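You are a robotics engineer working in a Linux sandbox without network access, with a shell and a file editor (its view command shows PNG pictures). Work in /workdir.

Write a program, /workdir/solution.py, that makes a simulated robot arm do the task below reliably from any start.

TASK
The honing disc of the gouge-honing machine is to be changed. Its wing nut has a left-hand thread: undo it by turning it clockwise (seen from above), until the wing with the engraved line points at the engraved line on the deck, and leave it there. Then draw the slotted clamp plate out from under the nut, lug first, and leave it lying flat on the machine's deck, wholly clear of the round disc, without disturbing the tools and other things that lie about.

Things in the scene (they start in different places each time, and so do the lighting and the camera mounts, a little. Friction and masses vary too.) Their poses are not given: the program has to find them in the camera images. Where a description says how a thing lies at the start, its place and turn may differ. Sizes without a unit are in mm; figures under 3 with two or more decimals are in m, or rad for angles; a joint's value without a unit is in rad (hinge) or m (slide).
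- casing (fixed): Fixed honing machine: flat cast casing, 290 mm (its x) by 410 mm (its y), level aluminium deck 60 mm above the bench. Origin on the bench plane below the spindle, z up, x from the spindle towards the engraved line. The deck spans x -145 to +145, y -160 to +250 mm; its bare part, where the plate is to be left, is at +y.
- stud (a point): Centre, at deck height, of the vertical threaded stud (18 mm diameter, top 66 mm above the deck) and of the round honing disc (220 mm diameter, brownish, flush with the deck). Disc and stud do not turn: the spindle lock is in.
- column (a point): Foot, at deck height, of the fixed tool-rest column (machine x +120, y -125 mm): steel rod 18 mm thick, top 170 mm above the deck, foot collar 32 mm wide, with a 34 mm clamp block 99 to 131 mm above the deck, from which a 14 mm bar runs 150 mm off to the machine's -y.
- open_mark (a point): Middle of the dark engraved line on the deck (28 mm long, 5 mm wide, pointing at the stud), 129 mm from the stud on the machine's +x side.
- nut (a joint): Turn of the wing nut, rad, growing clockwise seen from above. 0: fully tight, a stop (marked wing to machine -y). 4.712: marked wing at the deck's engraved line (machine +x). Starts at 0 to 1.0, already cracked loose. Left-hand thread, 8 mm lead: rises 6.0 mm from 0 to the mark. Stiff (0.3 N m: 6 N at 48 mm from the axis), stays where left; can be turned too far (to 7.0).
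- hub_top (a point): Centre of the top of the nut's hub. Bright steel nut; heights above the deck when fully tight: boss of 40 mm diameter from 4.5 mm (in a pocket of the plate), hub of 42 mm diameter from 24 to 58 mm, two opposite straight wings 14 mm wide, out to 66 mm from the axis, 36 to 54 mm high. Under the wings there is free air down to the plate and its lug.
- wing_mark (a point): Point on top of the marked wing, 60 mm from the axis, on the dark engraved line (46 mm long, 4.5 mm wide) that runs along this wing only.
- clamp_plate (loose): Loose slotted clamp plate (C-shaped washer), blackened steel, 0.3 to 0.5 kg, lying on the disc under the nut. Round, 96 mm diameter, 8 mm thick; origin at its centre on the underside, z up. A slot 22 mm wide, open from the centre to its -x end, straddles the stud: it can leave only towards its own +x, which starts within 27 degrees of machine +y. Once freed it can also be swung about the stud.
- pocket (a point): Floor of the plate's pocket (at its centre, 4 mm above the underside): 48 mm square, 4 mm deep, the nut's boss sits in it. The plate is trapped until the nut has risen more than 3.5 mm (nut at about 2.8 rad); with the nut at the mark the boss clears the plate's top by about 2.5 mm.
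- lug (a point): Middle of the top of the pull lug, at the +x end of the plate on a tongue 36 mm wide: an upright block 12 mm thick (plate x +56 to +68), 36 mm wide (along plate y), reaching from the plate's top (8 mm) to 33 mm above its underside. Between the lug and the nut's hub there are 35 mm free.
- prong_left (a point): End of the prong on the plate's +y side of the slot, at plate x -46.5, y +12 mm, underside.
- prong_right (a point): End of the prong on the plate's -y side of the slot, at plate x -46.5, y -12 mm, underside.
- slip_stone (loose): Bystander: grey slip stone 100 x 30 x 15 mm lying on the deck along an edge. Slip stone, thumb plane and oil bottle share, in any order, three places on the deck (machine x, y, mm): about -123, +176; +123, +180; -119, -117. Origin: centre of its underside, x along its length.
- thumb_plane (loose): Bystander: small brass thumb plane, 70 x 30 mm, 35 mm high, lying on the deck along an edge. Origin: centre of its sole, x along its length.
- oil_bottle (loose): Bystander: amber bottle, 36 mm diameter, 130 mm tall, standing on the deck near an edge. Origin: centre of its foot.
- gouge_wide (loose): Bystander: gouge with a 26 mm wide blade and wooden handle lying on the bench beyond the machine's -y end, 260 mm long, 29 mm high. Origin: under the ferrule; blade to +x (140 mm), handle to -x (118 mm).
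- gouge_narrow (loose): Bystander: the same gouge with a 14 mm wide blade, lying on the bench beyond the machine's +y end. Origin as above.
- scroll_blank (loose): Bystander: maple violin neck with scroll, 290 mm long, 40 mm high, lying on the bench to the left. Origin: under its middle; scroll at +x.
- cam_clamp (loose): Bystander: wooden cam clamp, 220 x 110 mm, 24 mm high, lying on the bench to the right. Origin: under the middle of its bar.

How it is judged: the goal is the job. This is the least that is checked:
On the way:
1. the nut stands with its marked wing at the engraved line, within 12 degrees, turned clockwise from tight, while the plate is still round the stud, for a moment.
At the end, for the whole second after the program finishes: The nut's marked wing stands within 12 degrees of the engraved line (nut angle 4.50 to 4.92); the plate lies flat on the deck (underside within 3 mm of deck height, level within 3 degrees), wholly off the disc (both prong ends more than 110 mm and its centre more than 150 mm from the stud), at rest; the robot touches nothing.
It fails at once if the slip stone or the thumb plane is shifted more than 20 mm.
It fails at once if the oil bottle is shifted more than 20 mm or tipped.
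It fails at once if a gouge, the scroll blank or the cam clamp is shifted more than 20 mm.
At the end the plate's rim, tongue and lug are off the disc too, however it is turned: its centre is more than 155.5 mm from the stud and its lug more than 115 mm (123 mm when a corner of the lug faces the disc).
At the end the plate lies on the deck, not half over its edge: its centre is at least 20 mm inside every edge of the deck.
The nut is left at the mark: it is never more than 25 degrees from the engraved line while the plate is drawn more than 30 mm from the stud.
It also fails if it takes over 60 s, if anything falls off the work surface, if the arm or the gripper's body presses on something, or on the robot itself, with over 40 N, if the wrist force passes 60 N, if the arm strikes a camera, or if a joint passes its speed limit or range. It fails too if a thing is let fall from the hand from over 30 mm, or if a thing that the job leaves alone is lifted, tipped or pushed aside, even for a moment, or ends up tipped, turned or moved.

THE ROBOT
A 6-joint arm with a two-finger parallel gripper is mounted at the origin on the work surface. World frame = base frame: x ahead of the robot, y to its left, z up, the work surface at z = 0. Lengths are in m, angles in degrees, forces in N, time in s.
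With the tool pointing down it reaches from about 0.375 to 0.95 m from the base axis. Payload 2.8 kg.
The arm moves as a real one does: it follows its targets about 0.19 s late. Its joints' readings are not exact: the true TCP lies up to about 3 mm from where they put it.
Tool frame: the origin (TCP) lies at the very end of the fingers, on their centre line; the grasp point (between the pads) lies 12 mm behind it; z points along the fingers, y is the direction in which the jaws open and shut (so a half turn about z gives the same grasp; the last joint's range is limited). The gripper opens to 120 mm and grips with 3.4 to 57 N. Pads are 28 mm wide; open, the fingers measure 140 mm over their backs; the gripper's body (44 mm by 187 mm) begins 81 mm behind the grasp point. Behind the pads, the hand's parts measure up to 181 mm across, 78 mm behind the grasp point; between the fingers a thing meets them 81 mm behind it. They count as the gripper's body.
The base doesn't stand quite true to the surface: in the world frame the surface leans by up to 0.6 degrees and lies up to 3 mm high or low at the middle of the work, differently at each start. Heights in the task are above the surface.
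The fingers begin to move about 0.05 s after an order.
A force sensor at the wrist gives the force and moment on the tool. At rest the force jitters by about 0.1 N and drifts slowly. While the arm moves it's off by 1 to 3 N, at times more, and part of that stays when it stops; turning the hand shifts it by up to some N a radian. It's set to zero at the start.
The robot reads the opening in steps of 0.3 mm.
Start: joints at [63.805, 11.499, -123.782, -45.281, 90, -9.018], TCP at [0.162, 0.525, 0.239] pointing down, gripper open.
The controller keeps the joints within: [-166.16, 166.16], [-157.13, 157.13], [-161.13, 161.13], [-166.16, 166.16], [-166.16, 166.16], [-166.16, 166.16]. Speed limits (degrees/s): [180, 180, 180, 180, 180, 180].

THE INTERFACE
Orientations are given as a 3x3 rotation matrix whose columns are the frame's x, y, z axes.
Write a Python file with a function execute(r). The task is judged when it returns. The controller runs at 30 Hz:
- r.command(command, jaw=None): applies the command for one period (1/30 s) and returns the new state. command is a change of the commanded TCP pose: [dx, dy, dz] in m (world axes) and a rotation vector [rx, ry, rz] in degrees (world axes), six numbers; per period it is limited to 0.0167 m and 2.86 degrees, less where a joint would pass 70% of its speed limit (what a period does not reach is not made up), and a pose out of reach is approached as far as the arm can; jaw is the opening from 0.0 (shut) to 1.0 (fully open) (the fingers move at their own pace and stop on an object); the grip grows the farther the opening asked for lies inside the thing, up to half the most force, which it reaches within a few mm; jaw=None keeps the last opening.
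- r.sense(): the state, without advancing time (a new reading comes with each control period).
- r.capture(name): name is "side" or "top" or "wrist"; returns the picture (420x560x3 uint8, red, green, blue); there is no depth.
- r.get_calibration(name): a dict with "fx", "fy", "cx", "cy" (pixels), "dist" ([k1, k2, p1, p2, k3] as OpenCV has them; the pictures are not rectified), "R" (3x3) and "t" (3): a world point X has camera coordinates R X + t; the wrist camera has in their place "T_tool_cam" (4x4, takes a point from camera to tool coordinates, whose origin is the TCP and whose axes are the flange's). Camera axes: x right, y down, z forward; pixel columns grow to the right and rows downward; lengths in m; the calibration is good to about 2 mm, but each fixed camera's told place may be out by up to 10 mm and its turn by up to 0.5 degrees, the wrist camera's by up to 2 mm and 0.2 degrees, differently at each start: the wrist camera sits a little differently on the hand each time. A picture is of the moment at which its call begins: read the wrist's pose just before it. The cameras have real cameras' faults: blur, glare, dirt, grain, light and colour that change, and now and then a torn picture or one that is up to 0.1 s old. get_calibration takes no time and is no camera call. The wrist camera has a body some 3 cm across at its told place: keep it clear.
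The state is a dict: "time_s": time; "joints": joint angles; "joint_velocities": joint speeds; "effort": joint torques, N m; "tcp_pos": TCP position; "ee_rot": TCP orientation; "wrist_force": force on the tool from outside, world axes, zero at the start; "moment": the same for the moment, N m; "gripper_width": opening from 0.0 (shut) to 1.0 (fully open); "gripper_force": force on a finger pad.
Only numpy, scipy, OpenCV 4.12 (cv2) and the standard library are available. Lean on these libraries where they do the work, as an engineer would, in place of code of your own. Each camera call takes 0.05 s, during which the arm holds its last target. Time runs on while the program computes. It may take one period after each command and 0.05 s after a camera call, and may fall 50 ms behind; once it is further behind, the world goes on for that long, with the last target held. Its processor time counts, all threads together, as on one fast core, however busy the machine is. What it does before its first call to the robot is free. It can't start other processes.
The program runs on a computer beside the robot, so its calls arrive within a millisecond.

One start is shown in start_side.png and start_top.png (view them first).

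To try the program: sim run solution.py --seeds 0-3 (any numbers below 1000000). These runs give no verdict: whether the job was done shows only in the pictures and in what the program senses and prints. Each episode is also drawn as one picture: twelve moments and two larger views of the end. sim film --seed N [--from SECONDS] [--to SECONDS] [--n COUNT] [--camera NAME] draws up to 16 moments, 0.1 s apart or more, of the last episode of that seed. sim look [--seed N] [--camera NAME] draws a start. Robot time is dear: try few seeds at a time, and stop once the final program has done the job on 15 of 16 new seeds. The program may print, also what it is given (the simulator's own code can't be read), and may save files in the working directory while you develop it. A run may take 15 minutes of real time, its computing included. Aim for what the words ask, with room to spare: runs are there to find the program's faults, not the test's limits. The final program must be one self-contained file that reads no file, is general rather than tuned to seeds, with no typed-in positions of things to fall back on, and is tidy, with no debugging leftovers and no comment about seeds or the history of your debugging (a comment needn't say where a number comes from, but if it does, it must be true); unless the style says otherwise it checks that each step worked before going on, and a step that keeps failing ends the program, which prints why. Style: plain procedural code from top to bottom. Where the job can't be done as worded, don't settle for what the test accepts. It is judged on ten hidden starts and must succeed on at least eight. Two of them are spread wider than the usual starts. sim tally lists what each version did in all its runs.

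View /workdir/start_side.png

View /workdir/start_top.png

```bash
cd /workdir; ls -la; sim --help; sim run --help; sim look --help; sim film --help; nproc; python3 -c "import cv2,scipy,numpy;print(cv2.__version__)"; python3 -c "import matplotlib"
```

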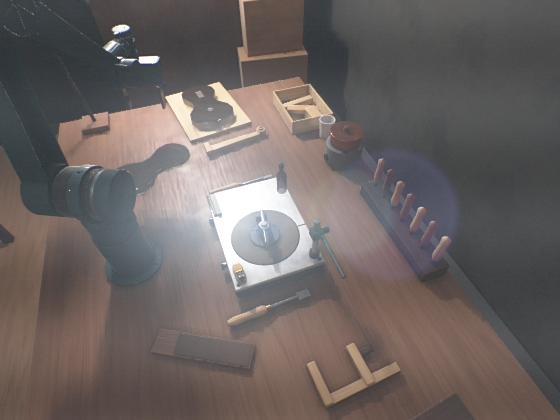

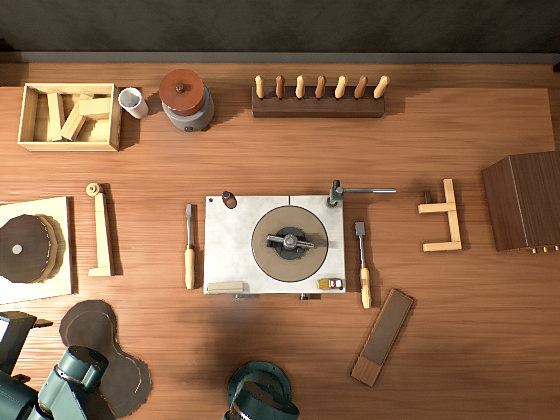

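```text
total 640
drwxr-xr-x  3 agent agent   4096 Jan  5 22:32 .
drwxr-xr-x 23 root  root    4096 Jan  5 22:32 ..
drwxr-xr-x  2 agent agent   4096 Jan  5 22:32 pics
-rw-r--r--  1 agent agent 286913 Jan  1  1970 start_side.png
-rw-r--r--  1 agent agent 350491 Jan  1  1970 start_top.png
usage: sim [-h] {run,look,film,tally} ...

positional arguments:
  {run,look,film,tally}

options:
  -h, --help            show this help message and exit
usage: sim run [-h] [--seeds SEEDS] [--film] program

positional arguments:
  program

options:
  -h, --help     show this help message and exit
  --seeds SEEDS
  --film
usage: sim look [-h] [--seed SEED] [--camera CAMERA]

options:
  -h, --help       show this help message and exit
  --seed SEED
  --camera CAMERA
usage: sim film [-h] [--seed SEED] [--from START] [--to STOP] [--n N]
                [--camera CAMERA]

options:
  -h, --help       show this help message and exit
  --seed SEED
  --from START
  --to STOP
  --n N
  --camera CAMERA
4
4.12.0
Traceback (most recent call last):
  File "<string>", line 1, in <module>
    import matplotlib
ModuleNotFoundError: No module named 'matplotlib'
```

```bash
cd /workdir; for s in 0 1 2 3 4 5 6 7 8; do sim look --seed $s --camera top; done; sim look --seed 0 --camera wrist; ls pics; sim tally
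```

```text
picture: /workdir/pics/look_1.png
picture: /workdir/pics/look_2.png
picture: /workdir/pics/look_3.png
picture: /workdir/pics/look_4.png
picture: /workdir/pics/look_5.png
picture: /workdir/pics/look_6.png
picture: /workdir/pics/look_7.png
picture: /workdir/pics/look_8.png
picture: /workdir/pics/look_9.png
picture: /workdir/pics/look_10.png
look_1.png
look_10.png
look_2.png
look_3.png
look_4.png
look_5.png
look_6.png
look_7.png
look_8.png
look_9.png
no runs yet
```

```bash
cd /workdir; python3 -c "
import cv2,numpy as np
I=[cv2.imread(f'pics/look_{i}.png') for i in range(1,10)]
print(I[0].shape)
cv2.imwrite('m.png',np.vstack([np.hstack(I[i:i+3]) for i in (0,3,6)]))"
```

View /workdir/m.png

View /workdir/pics/look_10.png

```text
(420, 560, 3)
```

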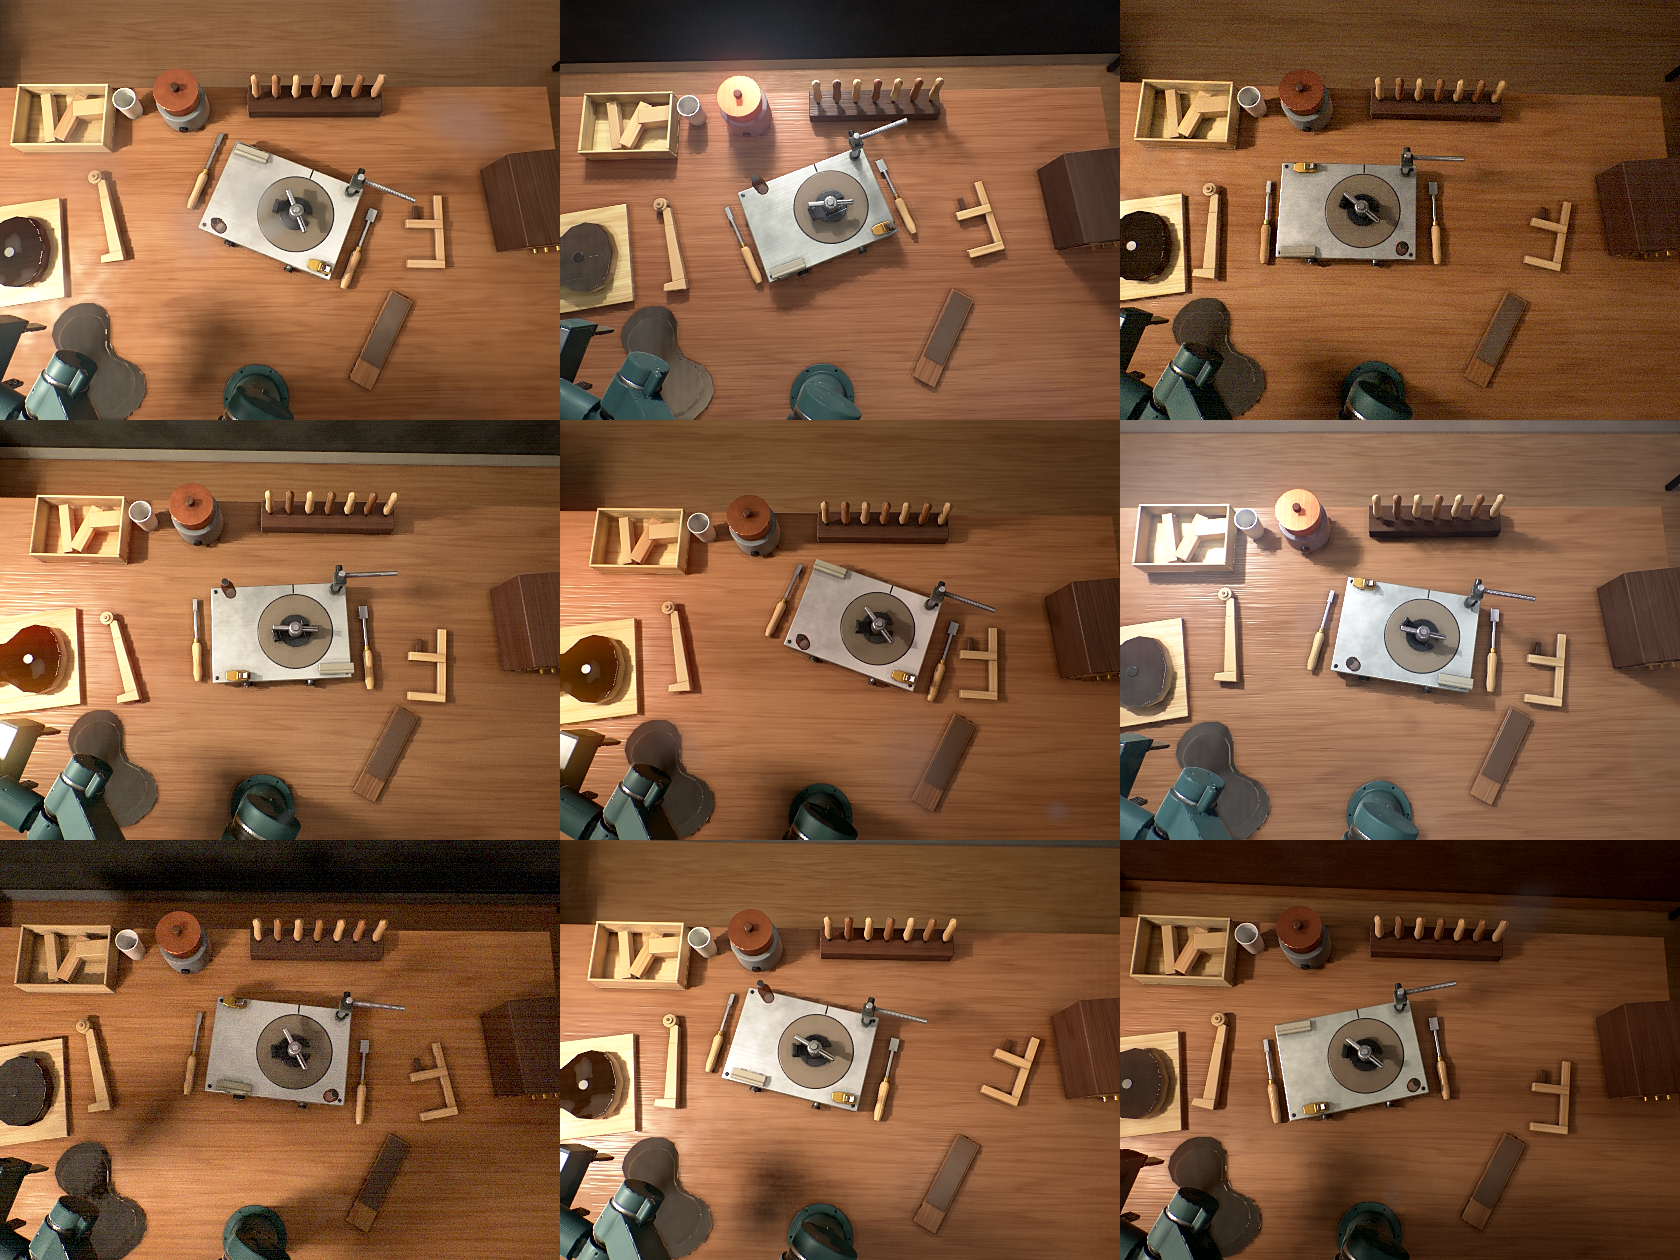

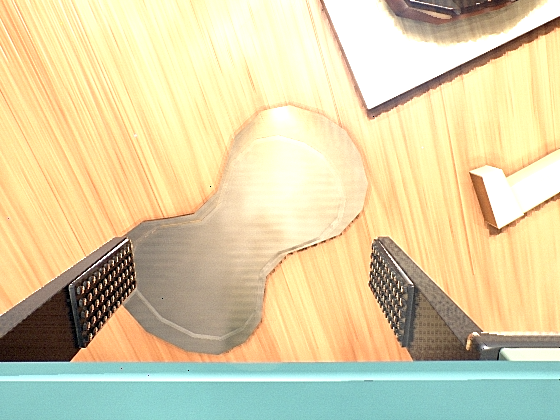

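```bash
cd /workdir; mkdir -p d; cat > p0.py <<'E'
import numpy as np, pickle
def execute(r):
    np.set_printoptions(precision=4,suppress=True)
    print(r.sense())
    for n in ("top","side","wrist"): print(n,r.get_calibration(n))
E
sim run p0.py --seeds 0
```

```text
seed 0: ran (1.3 s)
  peaks (forces smoothed over 0.04 s; joint_speed as a share of its limit): {'wrist_N': 1.13, 'joint_speed': 0.01}
  printed:
    {'time_s': 0.0, 'joints': array([  63.803 ,   11.787 , -124.1662,  -45.0044,   90.0003,   -9.0217]), 'joint_velocities': array([ 0.0016,  0.7706, -1.32  ,  0.929 , -0.1512, -0.0036]), 'effort': array([ -0.0724, -23.0777,  15.0955,  -3.8215,  -0.0076,   0.0137]), 'tcp_pos': array([0.1602, 0.521 , 0.2318]), 'ee_rot': array([[ 0.2952,  0.9554, -0.0073],
           [ 0.9553, -0.2953, -0.0149],
           [-0.0164, -0.0026, -0.9999]]), 'wrist_force': array([0., 0., 0.]), 'moment': array([-0.    , -0.0005,  0.0003]), 'gripper_force': 0.0, 'gripper_width': 1.0001332445036641}
    top {'fx': 400.72083333333336, 'fy': 400.72083333333336, 'cx': 279.5, 'cy': 209.5, 'dist': array([0., 0., 0., 0., 0.]), 'R': array([[-0.0101, -0.9999, -0.0041],
           [-0.9827,  0.0107, -0.185 ],
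           [ 0.1851,  0.0022, -0.9827]]), 't': array([-0.0629,  0.5417,  1.1406])}
    side {'fx': 343.11375, 'fy': 342.67625, 'cx': 284.51375, 'cy': 216.36875, 'dist': array([-0.0497,  0.0605,  0.0004,  0.0007, -0.0203]), 'R': array([[ 0.9421, -0.3352, -0.0007],
           [-0.2517, -0.7062, -0.6618],
           [ 0.2214,  0.6236, -0.7497]]), 't': array([-0.5204,  0.1487,  1.1323])}
    wrist {'fx': 342.46625, 'fy': 341.97625, 'cx': 279.59625, 'cy': 205.88625000000002, 'dist': array([-0.0549,  0.062 ,  0.0002, -0.    , -0.021 ]), 'T_tool_cam': array([[ 0.0015, -0.9669, -0.255 ,  0.0719],
           [ 1.    ,  0.0015,  0.0001,  0.0139],
           [ 0.0002, -0.255 ,  0.9669, -0.1629],
           [ 0.    ,  0.    ,  0.    ,  1.    ]])}
1 run
```

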